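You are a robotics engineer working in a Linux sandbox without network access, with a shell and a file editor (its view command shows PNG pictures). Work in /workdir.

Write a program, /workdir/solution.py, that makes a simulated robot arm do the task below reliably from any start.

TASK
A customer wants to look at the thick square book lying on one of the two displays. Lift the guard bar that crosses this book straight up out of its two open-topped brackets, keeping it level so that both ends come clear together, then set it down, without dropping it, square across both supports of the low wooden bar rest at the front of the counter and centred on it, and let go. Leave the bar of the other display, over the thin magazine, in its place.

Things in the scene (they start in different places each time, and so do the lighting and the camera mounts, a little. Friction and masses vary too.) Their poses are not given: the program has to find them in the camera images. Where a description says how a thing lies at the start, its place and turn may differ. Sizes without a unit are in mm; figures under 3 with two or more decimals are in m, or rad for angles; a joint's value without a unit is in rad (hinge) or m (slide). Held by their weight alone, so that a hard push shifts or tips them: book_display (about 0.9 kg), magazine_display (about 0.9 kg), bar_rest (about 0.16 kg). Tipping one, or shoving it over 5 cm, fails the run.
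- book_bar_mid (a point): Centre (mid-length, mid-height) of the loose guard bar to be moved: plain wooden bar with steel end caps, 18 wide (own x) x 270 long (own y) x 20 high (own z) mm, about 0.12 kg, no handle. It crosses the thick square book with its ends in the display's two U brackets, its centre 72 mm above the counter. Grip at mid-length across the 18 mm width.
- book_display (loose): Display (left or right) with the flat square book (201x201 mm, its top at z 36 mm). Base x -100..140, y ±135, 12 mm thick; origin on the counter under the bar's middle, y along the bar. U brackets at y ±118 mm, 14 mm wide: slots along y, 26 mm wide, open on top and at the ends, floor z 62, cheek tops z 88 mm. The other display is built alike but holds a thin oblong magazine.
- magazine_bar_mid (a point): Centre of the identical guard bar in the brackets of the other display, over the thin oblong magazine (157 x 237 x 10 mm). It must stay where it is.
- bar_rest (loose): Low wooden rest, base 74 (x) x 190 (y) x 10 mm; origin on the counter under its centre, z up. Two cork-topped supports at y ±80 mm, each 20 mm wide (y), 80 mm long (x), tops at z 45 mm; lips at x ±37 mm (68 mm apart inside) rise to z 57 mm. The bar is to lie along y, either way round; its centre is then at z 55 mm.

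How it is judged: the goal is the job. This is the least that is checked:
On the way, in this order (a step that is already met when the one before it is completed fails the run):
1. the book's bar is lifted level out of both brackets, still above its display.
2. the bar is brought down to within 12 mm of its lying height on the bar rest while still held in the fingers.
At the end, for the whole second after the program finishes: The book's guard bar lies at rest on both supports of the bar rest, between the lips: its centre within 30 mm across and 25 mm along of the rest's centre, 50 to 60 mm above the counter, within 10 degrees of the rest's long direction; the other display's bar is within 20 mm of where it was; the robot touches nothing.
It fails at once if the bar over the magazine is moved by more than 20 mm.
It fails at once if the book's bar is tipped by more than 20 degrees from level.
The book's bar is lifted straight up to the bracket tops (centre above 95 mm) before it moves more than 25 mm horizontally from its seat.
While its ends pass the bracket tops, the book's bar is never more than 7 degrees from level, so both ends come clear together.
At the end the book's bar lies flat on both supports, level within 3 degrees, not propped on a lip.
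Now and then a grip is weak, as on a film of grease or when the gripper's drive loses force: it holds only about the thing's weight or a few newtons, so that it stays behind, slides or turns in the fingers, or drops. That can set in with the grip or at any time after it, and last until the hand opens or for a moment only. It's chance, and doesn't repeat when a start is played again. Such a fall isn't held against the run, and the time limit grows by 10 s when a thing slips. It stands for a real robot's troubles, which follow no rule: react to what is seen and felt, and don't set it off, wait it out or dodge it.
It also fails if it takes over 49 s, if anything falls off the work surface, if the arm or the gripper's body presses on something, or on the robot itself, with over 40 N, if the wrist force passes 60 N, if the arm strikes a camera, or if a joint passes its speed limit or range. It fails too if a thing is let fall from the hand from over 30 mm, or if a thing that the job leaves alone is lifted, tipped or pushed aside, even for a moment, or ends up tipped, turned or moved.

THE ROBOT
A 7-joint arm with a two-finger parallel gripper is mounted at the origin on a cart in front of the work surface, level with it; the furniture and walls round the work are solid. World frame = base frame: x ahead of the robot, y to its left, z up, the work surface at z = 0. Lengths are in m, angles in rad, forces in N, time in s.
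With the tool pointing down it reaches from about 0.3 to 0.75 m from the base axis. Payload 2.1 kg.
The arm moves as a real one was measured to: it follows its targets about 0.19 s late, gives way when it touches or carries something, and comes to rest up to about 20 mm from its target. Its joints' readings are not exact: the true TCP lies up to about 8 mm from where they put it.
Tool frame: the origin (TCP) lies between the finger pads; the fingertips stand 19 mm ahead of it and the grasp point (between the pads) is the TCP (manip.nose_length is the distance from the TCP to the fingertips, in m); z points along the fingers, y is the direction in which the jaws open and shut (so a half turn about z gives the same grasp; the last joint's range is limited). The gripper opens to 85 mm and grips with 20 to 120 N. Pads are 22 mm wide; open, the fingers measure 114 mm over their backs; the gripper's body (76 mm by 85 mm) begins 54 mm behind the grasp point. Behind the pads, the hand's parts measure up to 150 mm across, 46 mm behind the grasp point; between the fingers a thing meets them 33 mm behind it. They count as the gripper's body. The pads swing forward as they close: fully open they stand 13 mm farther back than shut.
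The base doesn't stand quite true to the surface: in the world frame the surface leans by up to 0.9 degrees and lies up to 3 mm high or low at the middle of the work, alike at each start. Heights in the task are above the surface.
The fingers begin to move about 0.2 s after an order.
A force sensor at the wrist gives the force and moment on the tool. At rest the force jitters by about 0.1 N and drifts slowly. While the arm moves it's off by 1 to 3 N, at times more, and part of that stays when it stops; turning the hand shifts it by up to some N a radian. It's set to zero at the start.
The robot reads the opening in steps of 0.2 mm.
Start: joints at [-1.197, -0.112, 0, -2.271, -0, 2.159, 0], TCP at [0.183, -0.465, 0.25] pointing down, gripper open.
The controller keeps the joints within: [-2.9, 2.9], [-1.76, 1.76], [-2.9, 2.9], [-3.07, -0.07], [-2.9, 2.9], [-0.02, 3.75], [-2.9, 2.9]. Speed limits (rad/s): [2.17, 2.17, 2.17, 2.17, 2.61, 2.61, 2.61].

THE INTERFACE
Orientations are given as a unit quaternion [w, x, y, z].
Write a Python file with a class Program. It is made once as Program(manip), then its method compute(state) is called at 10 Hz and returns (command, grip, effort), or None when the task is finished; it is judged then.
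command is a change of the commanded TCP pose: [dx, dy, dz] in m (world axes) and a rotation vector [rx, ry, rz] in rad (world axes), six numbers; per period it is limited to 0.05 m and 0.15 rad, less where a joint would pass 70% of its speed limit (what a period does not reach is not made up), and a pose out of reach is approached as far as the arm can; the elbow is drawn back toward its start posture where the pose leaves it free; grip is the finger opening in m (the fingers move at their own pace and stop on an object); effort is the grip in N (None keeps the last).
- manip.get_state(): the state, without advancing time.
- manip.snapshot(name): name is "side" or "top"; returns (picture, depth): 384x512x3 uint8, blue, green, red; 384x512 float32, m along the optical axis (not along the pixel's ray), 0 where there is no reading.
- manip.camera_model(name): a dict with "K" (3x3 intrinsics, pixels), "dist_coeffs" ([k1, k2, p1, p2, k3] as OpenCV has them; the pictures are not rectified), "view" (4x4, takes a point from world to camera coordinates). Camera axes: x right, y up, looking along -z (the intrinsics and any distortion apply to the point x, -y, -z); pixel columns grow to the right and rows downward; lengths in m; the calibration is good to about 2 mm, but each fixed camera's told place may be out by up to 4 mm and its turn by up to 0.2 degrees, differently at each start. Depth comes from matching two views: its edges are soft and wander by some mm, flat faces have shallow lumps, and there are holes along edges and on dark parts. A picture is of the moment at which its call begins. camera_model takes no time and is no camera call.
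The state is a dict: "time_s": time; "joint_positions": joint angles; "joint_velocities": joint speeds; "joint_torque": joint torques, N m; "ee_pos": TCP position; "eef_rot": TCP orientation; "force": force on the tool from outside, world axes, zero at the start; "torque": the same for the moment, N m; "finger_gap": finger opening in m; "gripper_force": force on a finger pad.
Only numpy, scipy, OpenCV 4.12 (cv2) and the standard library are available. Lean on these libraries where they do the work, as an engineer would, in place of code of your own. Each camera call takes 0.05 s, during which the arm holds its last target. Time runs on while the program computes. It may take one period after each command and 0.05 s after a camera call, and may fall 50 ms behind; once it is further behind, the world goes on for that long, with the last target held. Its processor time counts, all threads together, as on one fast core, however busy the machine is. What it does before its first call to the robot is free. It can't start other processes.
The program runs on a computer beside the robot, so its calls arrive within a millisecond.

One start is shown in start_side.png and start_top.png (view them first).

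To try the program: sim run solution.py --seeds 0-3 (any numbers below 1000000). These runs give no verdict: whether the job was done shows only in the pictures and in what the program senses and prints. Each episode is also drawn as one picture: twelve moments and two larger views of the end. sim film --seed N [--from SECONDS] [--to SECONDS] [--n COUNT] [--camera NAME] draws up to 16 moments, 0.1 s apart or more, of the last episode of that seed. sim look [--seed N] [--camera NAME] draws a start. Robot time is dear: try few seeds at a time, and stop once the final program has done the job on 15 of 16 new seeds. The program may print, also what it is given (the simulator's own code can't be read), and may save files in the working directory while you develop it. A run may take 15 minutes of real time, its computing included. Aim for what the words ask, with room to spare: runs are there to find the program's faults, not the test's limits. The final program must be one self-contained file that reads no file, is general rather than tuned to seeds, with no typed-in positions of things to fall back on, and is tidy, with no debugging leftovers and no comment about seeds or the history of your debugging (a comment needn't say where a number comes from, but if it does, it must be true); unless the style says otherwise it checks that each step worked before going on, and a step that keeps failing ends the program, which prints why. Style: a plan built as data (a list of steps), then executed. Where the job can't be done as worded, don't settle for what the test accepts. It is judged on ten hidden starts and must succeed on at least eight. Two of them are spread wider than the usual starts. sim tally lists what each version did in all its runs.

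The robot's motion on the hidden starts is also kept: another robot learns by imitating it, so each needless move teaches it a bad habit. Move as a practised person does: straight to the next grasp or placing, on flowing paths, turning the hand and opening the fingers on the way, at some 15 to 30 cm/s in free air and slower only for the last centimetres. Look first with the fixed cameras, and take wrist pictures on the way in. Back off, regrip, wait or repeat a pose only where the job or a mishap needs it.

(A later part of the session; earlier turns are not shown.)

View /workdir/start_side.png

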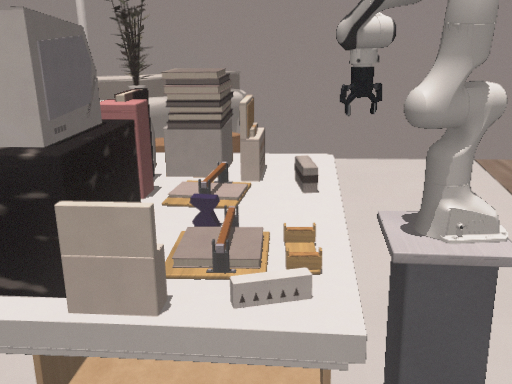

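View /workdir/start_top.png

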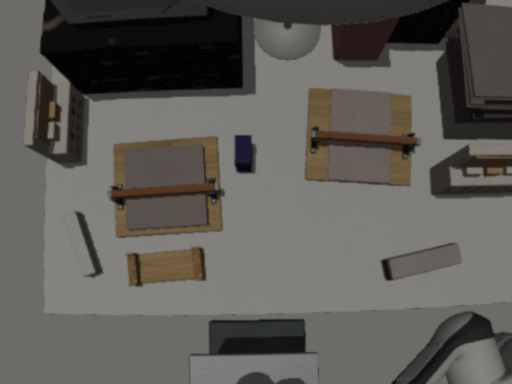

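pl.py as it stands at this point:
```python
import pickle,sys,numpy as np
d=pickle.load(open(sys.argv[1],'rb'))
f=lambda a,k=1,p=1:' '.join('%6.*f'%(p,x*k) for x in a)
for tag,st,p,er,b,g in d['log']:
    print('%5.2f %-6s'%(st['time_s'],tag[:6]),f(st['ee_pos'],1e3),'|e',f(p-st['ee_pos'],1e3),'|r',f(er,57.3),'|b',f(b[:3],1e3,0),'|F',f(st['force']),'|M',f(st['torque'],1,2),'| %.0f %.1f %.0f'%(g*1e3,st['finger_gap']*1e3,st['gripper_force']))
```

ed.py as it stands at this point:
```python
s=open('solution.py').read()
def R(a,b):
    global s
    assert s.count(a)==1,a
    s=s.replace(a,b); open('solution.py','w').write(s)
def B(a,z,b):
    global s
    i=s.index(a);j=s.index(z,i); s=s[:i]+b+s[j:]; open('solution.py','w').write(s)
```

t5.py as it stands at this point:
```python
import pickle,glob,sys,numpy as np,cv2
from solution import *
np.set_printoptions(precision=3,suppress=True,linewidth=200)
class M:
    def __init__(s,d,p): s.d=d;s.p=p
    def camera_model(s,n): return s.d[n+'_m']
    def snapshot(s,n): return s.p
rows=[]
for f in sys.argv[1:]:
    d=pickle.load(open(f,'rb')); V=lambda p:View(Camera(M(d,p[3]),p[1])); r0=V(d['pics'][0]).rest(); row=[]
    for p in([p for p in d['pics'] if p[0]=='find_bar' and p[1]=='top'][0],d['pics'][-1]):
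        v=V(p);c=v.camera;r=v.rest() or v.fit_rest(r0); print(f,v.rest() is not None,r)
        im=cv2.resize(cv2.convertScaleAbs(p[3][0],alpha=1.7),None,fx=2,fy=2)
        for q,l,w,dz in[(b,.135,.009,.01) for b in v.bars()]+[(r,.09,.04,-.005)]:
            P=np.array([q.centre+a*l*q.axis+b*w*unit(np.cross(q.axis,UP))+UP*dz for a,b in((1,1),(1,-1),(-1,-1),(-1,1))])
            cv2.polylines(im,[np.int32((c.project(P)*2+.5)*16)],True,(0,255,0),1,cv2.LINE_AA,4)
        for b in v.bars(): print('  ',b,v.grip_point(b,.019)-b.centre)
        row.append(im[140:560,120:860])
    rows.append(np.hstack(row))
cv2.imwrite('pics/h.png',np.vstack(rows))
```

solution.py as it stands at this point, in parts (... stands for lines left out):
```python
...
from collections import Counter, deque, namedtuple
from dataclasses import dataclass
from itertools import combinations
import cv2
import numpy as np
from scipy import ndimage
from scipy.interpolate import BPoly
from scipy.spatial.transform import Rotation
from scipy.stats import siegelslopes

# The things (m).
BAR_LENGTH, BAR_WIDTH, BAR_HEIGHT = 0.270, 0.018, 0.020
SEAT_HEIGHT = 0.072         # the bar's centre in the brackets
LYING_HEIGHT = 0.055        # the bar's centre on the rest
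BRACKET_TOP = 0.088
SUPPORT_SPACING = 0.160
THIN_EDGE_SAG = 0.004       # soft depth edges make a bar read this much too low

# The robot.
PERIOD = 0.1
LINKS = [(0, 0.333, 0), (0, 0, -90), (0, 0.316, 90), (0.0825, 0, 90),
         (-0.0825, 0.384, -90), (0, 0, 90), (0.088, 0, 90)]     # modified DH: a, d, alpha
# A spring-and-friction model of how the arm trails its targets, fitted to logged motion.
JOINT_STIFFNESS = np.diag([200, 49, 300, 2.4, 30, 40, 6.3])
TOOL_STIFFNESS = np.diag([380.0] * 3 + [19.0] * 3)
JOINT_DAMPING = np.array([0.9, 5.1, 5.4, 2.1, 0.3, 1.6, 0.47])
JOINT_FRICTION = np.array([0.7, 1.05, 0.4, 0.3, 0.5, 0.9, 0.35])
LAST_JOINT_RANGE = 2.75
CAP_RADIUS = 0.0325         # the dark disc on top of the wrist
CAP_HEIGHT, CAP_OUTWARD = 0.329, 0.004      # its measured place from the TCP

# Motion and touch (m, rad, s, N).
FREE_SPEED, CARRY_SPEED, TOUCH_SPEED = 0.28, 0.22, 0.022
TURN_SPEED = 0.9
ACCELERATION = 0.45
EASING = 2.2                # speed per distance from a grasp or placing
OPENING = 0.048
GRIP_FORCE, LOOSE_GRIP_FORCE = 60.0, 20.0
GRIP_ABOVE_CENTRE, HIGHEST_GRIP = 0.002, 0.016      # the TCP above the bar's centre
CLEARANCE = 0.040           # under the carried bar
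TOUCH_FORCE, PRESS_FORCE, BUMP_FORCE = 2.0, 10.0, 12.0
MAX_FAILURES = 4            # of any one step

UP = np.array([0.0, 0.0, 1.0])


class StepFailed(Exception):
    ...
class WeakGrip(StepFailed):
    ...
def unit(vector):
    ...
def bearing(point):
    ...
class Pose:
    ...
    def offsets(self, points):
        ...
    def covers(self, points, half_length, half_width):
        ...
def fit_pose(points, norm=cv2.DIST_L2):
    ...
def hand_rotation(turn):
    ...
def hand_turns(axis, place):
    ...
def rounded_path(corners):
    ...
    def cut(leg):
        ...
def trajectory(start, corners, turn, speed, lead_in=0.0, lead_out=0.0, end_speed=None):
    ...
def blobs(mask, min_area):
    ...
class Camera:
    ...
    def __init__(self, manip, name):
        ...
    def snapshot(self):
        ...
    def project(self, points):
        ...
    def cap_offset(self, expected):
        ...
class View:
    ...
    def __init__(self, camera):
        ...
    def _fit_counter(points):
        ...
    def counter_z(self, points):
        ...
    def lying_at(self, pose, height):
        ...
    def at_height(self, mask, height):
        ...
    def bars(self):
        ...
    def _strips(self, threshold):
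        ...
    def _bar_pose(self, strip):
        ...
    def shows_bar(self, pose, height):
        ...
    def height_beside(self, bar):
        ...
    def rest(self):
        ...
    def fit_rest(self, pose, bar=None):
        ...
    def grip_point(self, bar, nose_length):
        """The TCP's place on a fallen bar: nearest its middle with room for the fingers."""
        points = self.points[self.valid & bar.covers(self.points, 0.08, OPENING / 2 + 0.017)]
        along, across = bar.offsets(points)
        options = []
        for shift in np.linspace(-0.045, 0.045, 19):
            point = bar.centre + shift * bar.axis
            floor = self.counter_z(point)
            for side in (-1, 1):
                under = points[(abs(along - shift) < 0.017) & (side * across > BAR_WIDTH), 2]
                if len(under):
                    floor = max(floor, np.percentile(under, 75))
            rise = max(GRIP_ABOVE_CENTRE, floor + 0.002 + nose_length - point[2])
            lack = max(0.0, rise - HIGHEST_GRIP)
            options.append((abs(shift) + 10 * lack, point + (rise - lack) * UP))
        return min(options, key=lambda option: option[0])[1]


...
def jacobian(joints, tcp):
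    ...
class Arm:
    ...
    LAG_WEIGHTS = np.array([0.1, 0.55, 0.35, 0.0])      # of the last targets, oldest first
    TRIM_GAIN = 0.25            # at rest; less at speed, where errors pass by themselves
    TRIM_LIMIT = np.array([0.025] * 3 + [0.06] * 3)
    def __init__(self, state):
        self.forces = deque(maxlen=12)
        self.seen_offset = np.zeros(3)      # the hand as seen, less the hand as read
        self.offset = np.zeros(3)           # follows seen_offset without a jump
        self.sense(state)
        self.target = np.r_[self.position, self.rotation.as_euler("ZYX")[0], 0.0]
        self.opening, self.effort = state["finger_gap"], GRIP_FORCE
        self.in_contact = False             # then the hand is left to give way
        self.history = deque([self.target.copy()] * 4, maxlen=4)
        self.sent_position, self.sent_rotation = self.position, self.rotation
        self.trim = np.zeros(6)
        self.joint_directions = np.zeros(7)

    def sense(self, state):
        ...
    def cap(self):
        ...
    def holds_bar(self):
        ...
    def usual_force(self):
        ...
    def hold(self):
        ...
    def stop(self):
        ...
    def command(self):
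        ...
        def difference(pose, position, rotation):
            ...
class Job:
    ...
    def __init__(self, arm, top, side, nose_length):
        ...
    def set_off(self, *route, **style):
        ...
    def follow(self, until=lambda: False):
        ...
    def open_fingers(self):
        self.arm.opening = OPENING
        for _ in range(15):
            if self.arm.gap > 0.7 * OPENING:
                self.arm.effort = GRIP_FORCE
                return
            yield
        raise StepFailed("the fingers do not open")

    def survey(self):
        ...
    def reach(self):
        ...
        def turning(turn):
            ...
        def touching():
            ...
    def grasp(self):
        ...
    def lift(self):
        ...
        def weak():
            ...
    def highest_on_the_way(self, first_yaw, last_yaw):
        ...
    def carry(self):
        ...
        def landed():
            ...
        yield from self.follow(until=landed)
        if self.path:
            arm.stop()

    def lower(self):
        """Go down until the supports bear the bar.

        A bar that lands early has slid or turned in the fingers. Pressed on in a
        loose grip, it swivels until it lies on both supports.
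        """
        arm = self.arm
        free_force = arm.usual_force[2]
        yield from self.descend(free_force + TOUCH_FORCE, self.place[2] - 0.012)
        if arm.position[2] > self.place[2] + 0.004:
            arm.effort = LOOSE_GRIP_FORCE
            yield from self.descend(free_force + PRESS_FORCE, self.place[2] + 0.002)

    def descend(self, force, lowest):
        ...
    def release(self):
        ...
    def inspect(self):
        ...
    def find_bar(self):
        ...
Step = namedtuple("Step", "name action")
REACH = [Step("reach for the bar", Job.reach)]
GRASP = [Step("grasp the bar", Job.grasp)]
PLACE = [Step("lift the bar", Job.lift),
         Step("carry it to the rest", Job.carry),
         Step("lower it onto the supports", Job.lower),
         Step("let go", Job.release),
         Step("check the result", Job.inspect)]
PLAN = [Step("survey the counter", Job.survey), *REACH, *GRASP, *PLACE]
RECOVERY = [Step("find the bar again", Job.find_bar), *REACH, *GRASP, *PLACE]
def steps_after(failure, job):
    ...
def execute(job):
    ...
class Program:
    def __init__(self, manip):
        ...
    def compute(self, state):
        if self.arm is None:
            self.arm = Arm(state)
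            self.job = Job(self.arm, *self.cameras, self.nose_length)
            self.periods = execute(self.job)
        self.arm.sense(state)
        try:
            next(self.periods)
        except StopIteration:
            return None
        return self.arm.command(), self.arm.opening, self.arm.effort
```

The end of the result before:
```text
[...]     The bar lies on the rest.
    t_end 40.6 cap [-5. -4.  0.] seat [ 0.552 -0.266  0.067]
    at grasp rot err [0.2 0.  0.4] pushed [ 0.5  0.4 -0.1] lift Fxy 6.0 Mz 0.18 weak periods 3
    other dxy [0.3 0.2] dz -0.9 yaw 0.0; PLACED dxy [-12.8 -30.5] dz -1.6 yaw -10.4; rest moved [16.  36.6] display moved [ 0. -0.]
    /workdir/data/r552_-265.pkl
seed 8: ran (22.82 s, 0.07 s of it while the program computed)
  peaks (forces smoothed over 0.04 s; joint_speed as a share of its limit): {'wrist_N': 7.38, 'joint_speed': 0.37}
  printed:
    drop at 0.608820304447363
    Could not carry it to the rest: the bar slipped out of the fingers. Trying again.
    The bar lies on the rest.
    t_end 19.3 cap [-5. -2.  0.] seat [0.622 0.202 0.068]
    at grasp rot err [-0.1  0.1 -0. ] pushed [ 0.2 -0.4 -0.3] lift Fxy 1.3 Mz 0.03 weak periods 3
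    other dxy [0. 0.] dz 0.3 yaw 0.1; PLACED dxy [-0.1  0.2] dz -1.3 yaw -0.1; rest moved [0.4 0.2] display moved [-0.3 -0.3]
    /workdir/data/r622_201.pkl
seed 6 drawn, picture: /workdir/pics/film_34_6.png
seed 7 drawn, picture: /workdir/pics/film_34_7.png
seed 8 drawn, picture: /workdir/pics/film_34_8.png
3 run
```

```bash
cd /workdir; sed -i "s/for p in(\[p for p in d\['pics'\] if p\[0\]=='find_bar' and p\[1\]=='top'\]\[0\],d\['pics'\]\[-1\]):/for p in [p for p in d['pics'] if p[0]=='find_bar' and p[1]=='top']+[d['pics'][-1]]:/; s/140:560,120:860/200:620,200:720/" t5.py; python3 t5.py data/r552_-265.pkl; cp data/r552_-265.pkl data/bad7.pkl
```

View /workdir/pics/h.png

View /workdir/pics/film_34_7.png

```text
data/r552_-265.pkl False Pose(centre=array([0.437, 0.119, 0.053]), axis=array([0.146, 0.989, 0.007]))
   Pose(centre=array([0.644, 0.255, 0.068]), axis=array([ 0.13 , -0.992,  0.   ])) [0.    0.    0.002]
   Pose(centre=array([0.442, 0.023, 0.049]), axis=array([0.131, 0.944, 0.302])) [0.    0.    0.002]
data/r552_-265.pkl False Pose(centre=array([0.426, 0.221, 0.054]), axis=array([0.138, 0.99 , 0.008]))
   Pose(centre=array([0.644, 0.255, 0.07 ]), axis=array([ 0.13 , -0.992,  0.   ])) [0.    0.    0.002]
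   Pose(centre=array([0.435, 0.117, 0.048]), axis=array([0.11 , 0.959, 0.262])) [0.    0.    0.002]
Traceback (most recent call last):
  File "/workdir/t5.py", line 12, in <module>
    v=V(p);c=v.camera;r=v.rest() or v.fit_rest(r0); print(f,v.rest() is not None,r)
                                    ~~~~~~~~~~^^^^
  File "/workdir/solution.py", line 321, in fit_rest
    raise StepFailed("the bar rest is not seen")
solution.StepFailed: the bar rest is not seen
```

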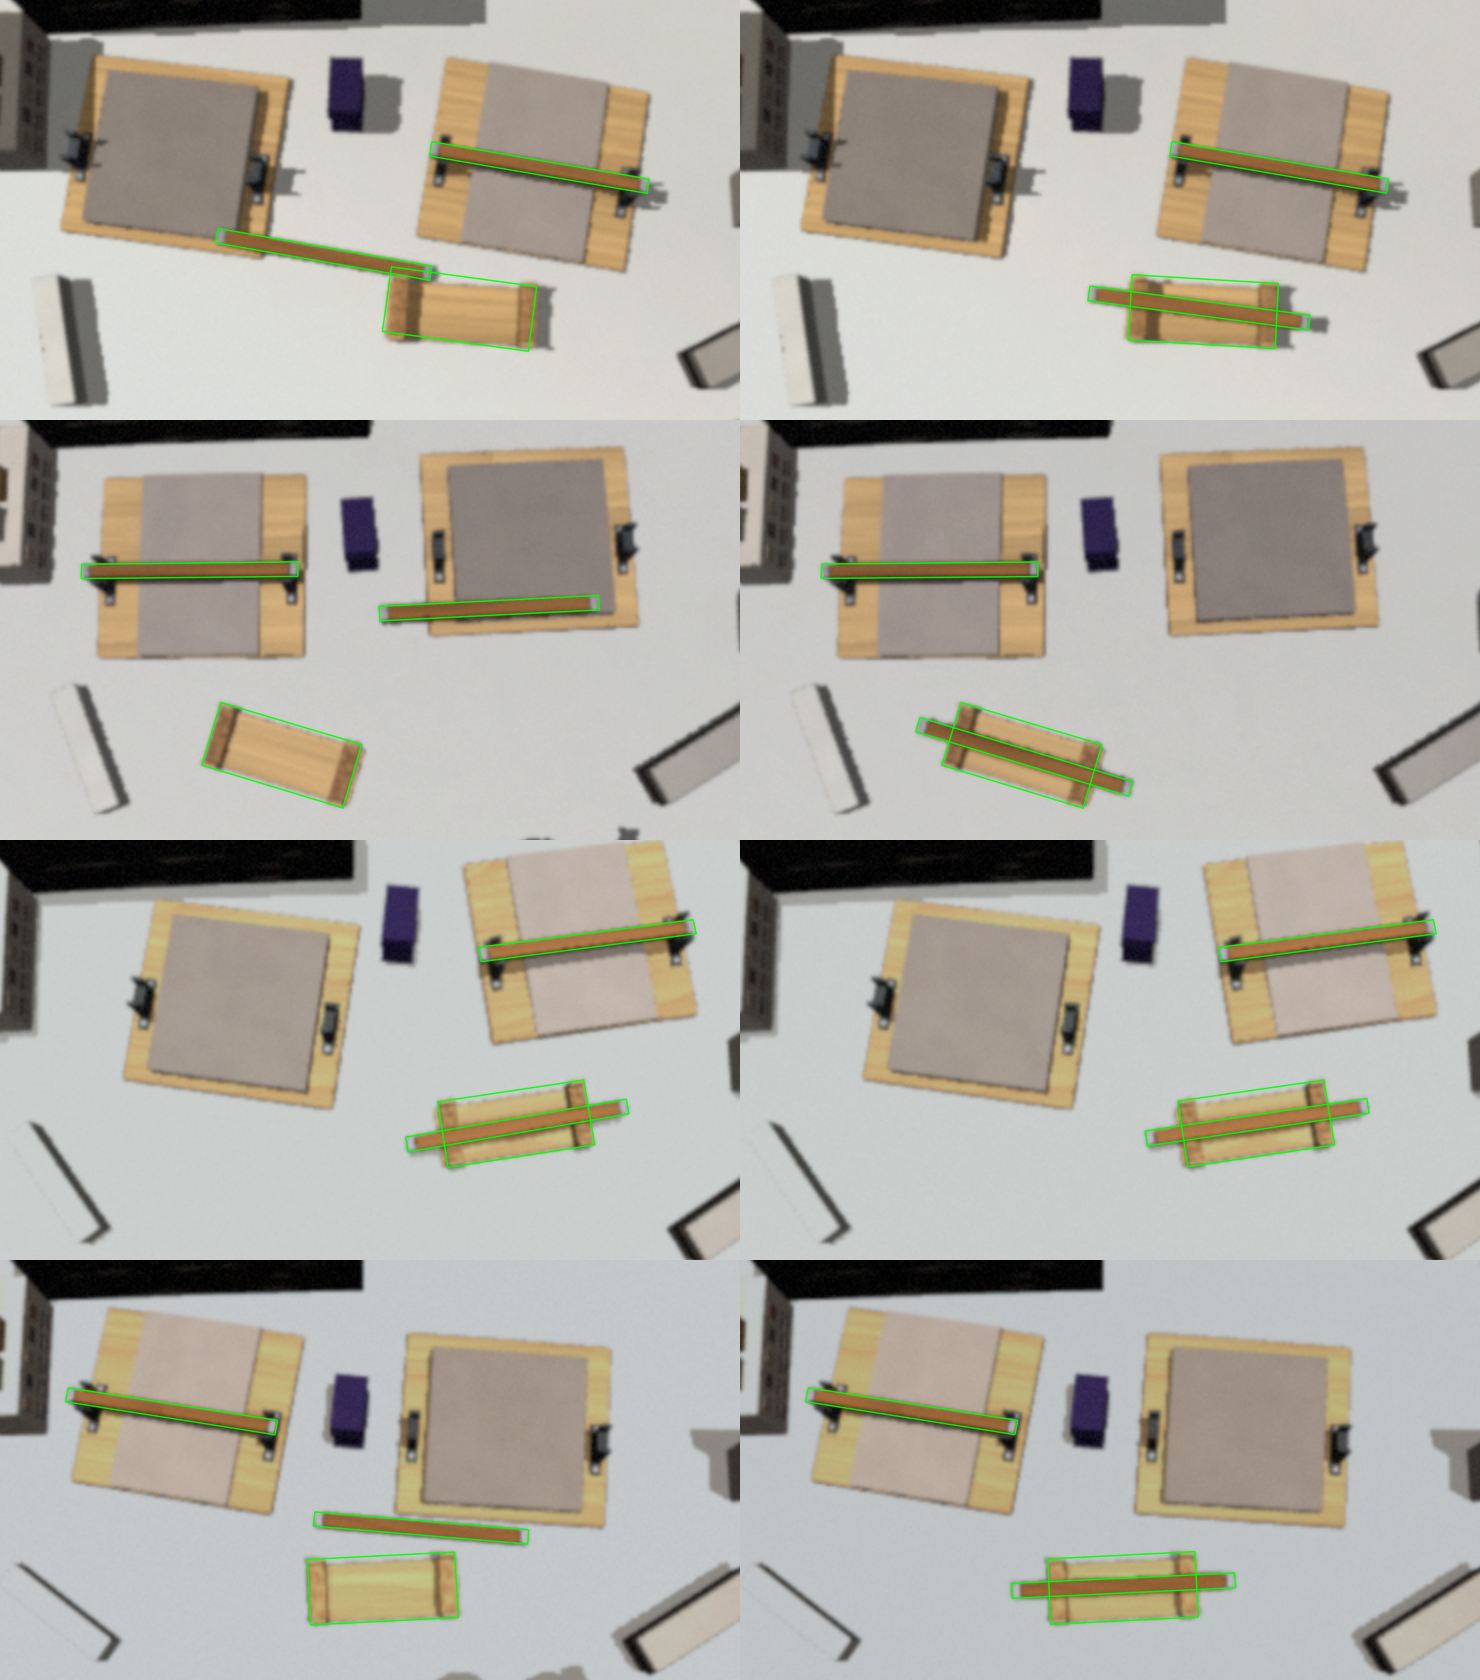

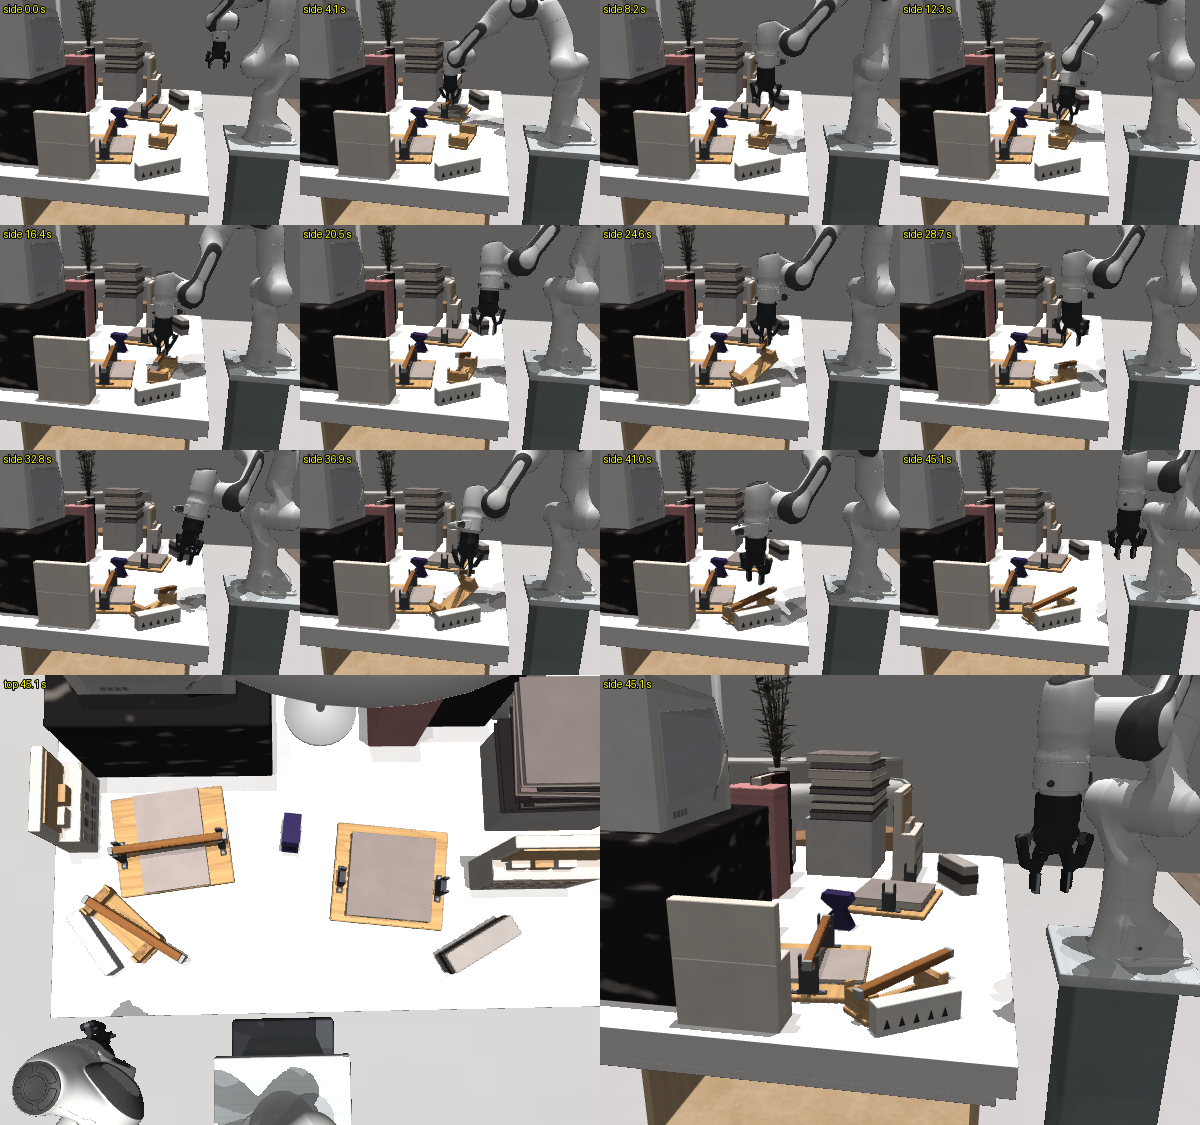

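```bash
cd /workdir; python3 pl.py data/bad7.pkl | tr -s ' ' | awk '$1>12.4 && $1<14.8'; python3 - <<'E'
from ed import *
B("        points = self.points[self.valid & bar.covers","        options = []",'''        points = self.points[self.valid & bar.covers(self.points, 0.09, OPENING / 2 + 0.017)]
        along, across = bar.offsets(points)
        along -= nose_length * bar.axis[2]      # the fingers lean with the bar
''')
R("< 0.017) & (side","< 0.027) & (side")
R("np.percentile(under, 75))","np.percentile(under, 90) - DEPTH_NOISE)")
R("THIN_EDGE_SAG = ","DEPTH_NOISE = 0.003\nTHIN_EDGE_SAG = ")
B("            lack = max","        return min(options","            options.append((abs(shift) + 6 * rise, point + min(rise, HIGHEST_GRIP) * UP))\n")
R("GRIP_FORCE, LOOSE_GRIP_FORCE = 60.0, 20.0","GRIP_FORCE = 50.0")
R('self.opening, self.effort = state["finger_gap"], GRIP_FORCE','self.opening = state["finger_gap"]')
R("self.arm.opening, self.arm.effort","self.arm.opening, GRIP_FORCE")
R("                self.arm.effort = GRIP_FORCE\n","")
R("            arm.effort = LOOSE_GRIP_FORCE\n","")
R("self.place[2] + 0.002)\n","self.place[2] + 0.003)\n            arm.stop()\n")
R("2.0, 10.0, 12.0","2.0, 12.0, 12.0")
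R('''Pressed on in a
        loose grip, it swivels until it lies on both supports.''','''Pressed on,
        it swivels between the pads until it lies on both supports.''')
E
sed -i 's/r=v.rest() or v.fit_rest(r0);/r=r0;/; s/^    rows.append(np.hstack(row))/    pass/; /^cv2.imwrite/d' t5.py; python3 t5.py data/bad7.pkl data/r636_267.pkl data/r664_-194.pkl data/r611_-163.pkl data/r622_201.pkl data/r522_262.pkl| cut -c1-130;  cat solution.py tail.py f1.py > dev1.py; sim run dev1.py --seeds 7
```

```text
12.50 grasp 446.1 25.7 62.1 |e 0.0 0.0 0.0 |r 0.1 -0.1 0.1 |b 4 1 5 |F -2.7 -2.9 7.1 |M -0.24 0.71 0.21 | 41 48.0 4
12.60 grasp 447.2 25.8 61.8 |e -1.1 -0.1 0.2 |r -0.1 0.1 0.1 |b 3 1 5 |F -1.6 -1.8 4.7 |M -0.09 0.57 0.16 | 34 48.0 3
12.70 grasp 447.9 25.3 62.8 |e -1.8 0.4 0.7 |r -0.1 0.2 0.0 |b 3 1 5 |F 0.1 -1.5 0.0 |M -0.58 -0.03 -0.02 | 27 48.0 0
12.80 grasp 448.9 24.9 65.1 |e -2.8 0.8 1.0 |r 0.0 0.3 -0.0 |b 2 1 5 |F 0.1 -1.6 0.2 |M -0.55 0.06 -0.00 | 20 41.1 0
12.90 grasp 449.7 25.1 66.7 |e -3.6 0.6 -0.6 |r 0.0 0.4 -0.1 |b 1 2 5 |F 0.1 -1.2 0.2 |M -0.54 0.01 -0.02 | 13 34.0 0
13.00 grasp 450.0 24.9 67.4 |e -3.9 0.8 -1.4 |r 0.0 0.5 -0.1 |b 0 2 5 |F 0.5 -1.5 -0.3 |M -0.60 -0.06 -0.05 | 6 27.0 0
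13.10 grasp 450.3 24.9 68.4 |e -4.2 0.8 -2.3 |r 0.0 0.5 -0.0 |b 0 2 5 |F 0.3 -1.9 -0.2 |M -0.70 0.07 0.01 | 0 21.6 59
13.20 lift 449.6 24.9 68.1 |e -3.5 0.8 -2.0 |r -0.0 0.4 0.0 |b 0 2 5 |F 0.7 -2.1 -0.0 |M -0.64 -0.06 -0.08 | 0 21.5 59
13.30 lift 449.4 24.9 68.0 |e -3.3 0.8 -1.9 |r -0.0 0.3 0.1 |b 0 2 5 |F 1.0 -1.9 0.2 |M -0.60 -0.07 -0.08 | 0 21.5 59
13.40 lift 449.4 24.9 68.2 |e -3.3 0.9 -1.4 |r 0.0 0.3 0.1 |b 0 2 5 |F -0.0 -1.8 -1.1 |M -0.58 0.10 -0.01 | 0 21.5 59
13.50 lift 449.0 25.0 69.3 |e -2.9 0.7 0.8 |r 0.2 0.1 0.0 |b -0 2 5 |F 0.1 -1.7 -2.3 |M -0.73 0.07 0.02 | 0 21.5 59
13.60 lift 448.4 25.5 72.4 |e -2.3 0.2 3.1 |r 0.2 -0.1 -0.1 |b -1 2 6 |F 0.4 -1.6 -3.5 |M -0.78 0.06 0.00 | 0 21.5 59
13.70 lift 448.4 25.7 78.0 |e -2.3 0.0 4.3 |r 0.2 -0.2 -0.1 |b -1 2 6 |F 0.1 -2.2 -3.6 |M -0.91 0.01 -0.00 | 0 21.5 59
13.80 lift 448.2 25.8 86.2 |e -2.1 -0.0 4.6 |r 0.2 -0.3 -0.1 |b -2 2 7 |F 0.8 -1.8 -3.0 |M -0.93 0.01 -0.01 | 0 21.3 59
13.90 lift 448.0 26.0 97.2 |e -1.9 -0.3 4.1 |r 0.1 -0.3 -0.1 |b -2 2 7 |F -0.4 -1.7 -4.4 |M -0.95 0.01 -0.00 | 0 21.3 59
14.00 carry 447.9 26.8 111.2 |e -1.8 -0.7 2.9 |r -0.1 -0.3 -0.0 |b -2 2 8 |F -0.4 -2.2 -4.1 |M -0.96 0.05 0.01 | 0 21.3 59
14.10 carry 448.1 29.0 126.5 |e -2.1 -0.7 0.9 |r -0.4 -0.1 0.1 |b -2 2 8 |F -0.1 -2.0 -2.1 |M -0.98 0.02 -0.01 | 0 21.3 59
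14.20 carry 448.2 34.1 139.8 |e -2.4 -0.0 -2.0 |r -0.5 0.2 0.2 |b -3 2 7 |F -0.7 -2.4 -1.0 |M -0.93 0.03 -0.01 | 0 21.3 59
14.30 carry 447.5 42.2 148.3 |e -1.9 1.4 -3.1 |r -0.2 0.5 0.4 |b -3 2 7 |F -0.4 -3.4 -2.5 |M -0.94 -0.08 -0.07 | 0 21.3 59
14.40 carry 443.3 53.5 152.0 |e 1.8 3.5 -2.3 |r 0.2 -0.2 0.5 |b -3 2 6 |F 1.1 -2.2 -2.5 |M -0.90 0.01 0.00 | 0 21.3 59
14.50 carry 438.8 68.6 152.8 |e 5.9 3.8 -1.6 |r -0.1 -0.7 0.5 |b -2 2 6 |F 0.4 -3.0 -3.3 |M -0.63 -0.08 -0.02 | 0 21.3 59
14.60 carry 434.4 85.8 152.0 |e 9.8 1.3 -1.0 |r -0.3 -0.5 0.5 |b -1 2 6 |F 0.3 0.0 -3.2 |M -0.40 0.00 0.01 | 0 21.3 59
14.70 carry 432.7 103.9 150.5 |e 11.1 -1.5 -1.7 |r -0.9 0.2 0.2 |b -0 2 6 |F -1.1 0.3 -0.7 |M -0.12 -0.07 0.01 | 0 21.3 59
data/bad7.pkl False Pose(centre=array([0.436, 0.122, 0.053]), axis=array([0.169, 0.986, 0.007]))
   Pose(centre=array([0.644, 0.255, 0.068]), axis=array([ 0.13 , -0.992,  0.   ])) [0.    0.    0.002]
   Pose(centre=array([0.442, 0.023, 0.049]), axis=array([0.131, 0.944, 0.302])) [-0.003 -0.019 -0.004]
data/bad7.pkl False Pose(centre=array([0.436, 0.122, 0.053]), axis=array([0.169, 0.986, 0.007]))
   Pose(centre=array([0.644, 0.255, 0.07 ]), axis=array([ 0.13 , -0.992,  0.   ])) [0.    0.    0.002]
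   Pose(centre=array([0.435, 0.117, 0.048]), axis=array([0.11 , 0.959, 0.262])) [-0.001 -0.01  -0.001]
data/bad7.pkl False Pose(centre=array([0.436, 0.122, 0.053]), axis=array([0.169, 0.986, 0.007]))
   Pose(centre=array([0.644, 0.255, 0.071]), axis=array([ 0.129, -0.992,  0.   ])) [0.    0.    0.002]
   Pose(centre=array([0.413, 0.22 , 0.045]), axis=array([0.199, 0.935, 0.293])) [-0.001 -0.005  0.001]
data/bad7.pkl False Pose(centre=array([0.436, 0.122, 0.053]), axis=array([0.169, 0.986, 0.007]))
   Pose(centre=array([0.644, 0.255, 0.07 ]), axis=array([ 0.129, -0.992,  0.   ])) [0.    0.    0.002]
   Pose(centre=array([0.452, 0.334, 0.053]), axis=array([0.533, 0.846, 0.   ])) [0.    0.    0.002]
data/r636_267.pkl True Pose(centre=array([ 0.439, -0.102,  0.05 ]), axis=array([0.091, 0.996, 0.007]))
   Pose(centre=array([ 0.609, -0.2  ,  0.066]), axis=array([0.198, 0.98 , 0.   ])) [0.    0.    0.002]
   Pose(centre=array([0.515, 0.067, 0.026]), axis=array([0.184, 0.97 , 0.156])) [0.    0.    0.002]
data/r636_267.pkl False Pose(centre=array([ 0.439, -0.102,  0.05 ]), axis=array([0.091, 0.996, 0.007]))
   Pose(centre=array([ 0.609, -0.201,  0.067]), axis=array([0.188, 0.981, 0.043])) [0.    0.    0.002]
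   Pose(centre=array([ 0.442, -0.096,  0.049]), axis=array([0.162, 0.987, 0.   ])) [0.    0.    0.002]
data/r664_-194.pkl True Pose(centre=array([0.412, 0.12 , 0.058]), axis=array([0.295, 0.955, 0.003]))
   Pose(centre=array([0.637, 0.23 , 0.072]), axis=array([0.013, 1.   , 0.   ])) [0.    0.    0.002]
   Pose(centre=array([ 0.588, -0.136,  0.046]), axis=array([ 0.037, -0.999,  0.   ])) [0.    0.    0.013]
data/r664_-194.pkl False Pose(centre=array([0.412, 0.12 , 0.058]), axis=array([0.295, 0.955, 0.003]))
   Pose(centre=array([0.637, 0.231, 0.072]), axis=array([ 0.019,  0.999, -0.04 ])) [0.    0.    0.002]
   Pose(centre=array([0.41 , 0.116, 0.055]), axis=array([0.294, 0.956, 0.   ])) [0.    0.    0.002]
data/r611_-163.pkl True Pose(centre=array([ 0.428, -0.007,  0.054]), axis=array([ 0.033, -0.999, -0.006]))
   Pose(centre=array([0.649, 0.252, 0.069]), axis=array([0.182, 0.983, 0.   ])) [0.    0.    0.002]
   Pose(centre=array([ 0.505, -0.056,  0.008]), axis=array([0.103, 0.995, 0.   ])) [0.002 0.015 0.016]
data/r611_-163.pkl False Pose(centre=array([ 0.428, -0.007,  0.054]), axis=array([ 0.033, -0.999, -0.006]))
   Pose(centre=array([0.649, 0.252, 0.069]), axis=array([0.184, 0.983, 0.   ])) [0.    0.    0.002]
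   Pose(centre=array([ 0.43 , -0.008,  0.052]), axis=array([ 0.03, -1.  ,  0.  ])) [0.    0.    0.002]
data/r622_201.pkl True Pose(centre=array([0.43 , 0.048, 0.05 ]), axis=array([ 0.243, -0.97 , -0.006]))
   Pose(centre=array([ 0.66 , -0.234,  0.064]), axis=array([0.272, 0.962, 0.   ])) [0.    0.    0.002]
   Pose(centre=array([0.522, 0.097, 0.007]), axis=array([ 0.183, -0.983,  0.   ])) [ 0.006 -0.034  0.016]
data/r622_201.pkl False Pose(centre=array([0.43 , 0.048, 0.05 ]), axis=array([ 0.243, -0.97 , -0.006]))
   Pose(centre=array([ 0.661, -0.234,  0.063]), axis=array([0.273, 0.962, 0.   ])) [0.    0.    0.002]
   Pose(centre=array([0.431, 0.049, 0.049]), axis=array([ 0.244, -0.97 ,  0.   ])) [0.    0.    0.002]
data/r522_262.pkl False Pose(centre=array([ 0.479, -0.007,  0.049]), axis=array([ 0.08 , -0.997, -0.005]))
   Pose(centre=array([ 0.694, -0.201,  0.066]), axis=array([0.083, 0.997, 0.   ])) [0.004 0.045 0.016]
   Pose(centre=array([ 0.5  , -0.002,  0.047]), axis=array([ 0.094, -0.996,  0.   ])) [0.    0.    0.002]
data/r522_262.pkl False Pose(centre=array([ 0.479, -0.007,  0.049]), axis=array([ 0.08 , -0.997, -0.005]))
   Pose(centre=array([ 0.694, -0.202,  0.065]), axis=array([0.083, 0.997, 0.   ])) [0.004 0.045 0.016]
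   Pose(centre=array([ 0.479, -0.006,  0.05 ]), axis=array([ 0.068, -0.998,  0.   ])) [0.    0.    0.002]
seed 7: ran (21.15 s)
  peaks (forces smoothed over 0.04 s; joint_speed as a share of its limit): {'wrist_N': 5.46, 'joint_speed': 0.69}
  printed:
    drop at 0.7
    Could not carry it to the rest: the bar slipped out of the fingers. Trying again.
    The bar lies on the rest.
    t_end 17.9 cap [-5. -2.  0.] seat [ 0.552 -0.266  0.067]
    at grasp rot err [0.2 0.  0.4] pushed [ 0.5  0.4 -0.1] lift Fxy 1.7 Mz 0.04 weak periods 3
    other dxy [-0.1 -0.1] dz 0.3 yaw 0.0; PLACED dxy [1.5 1.2] dz -2.1 yaw 2.3; rest moved [ 1.6 -1. ] display moved [0. 0.]
    /workdir/data/r552_-265.pkl
seed 7 drawn, picture: /workdir/pics/film_35_7.png
1 run
```

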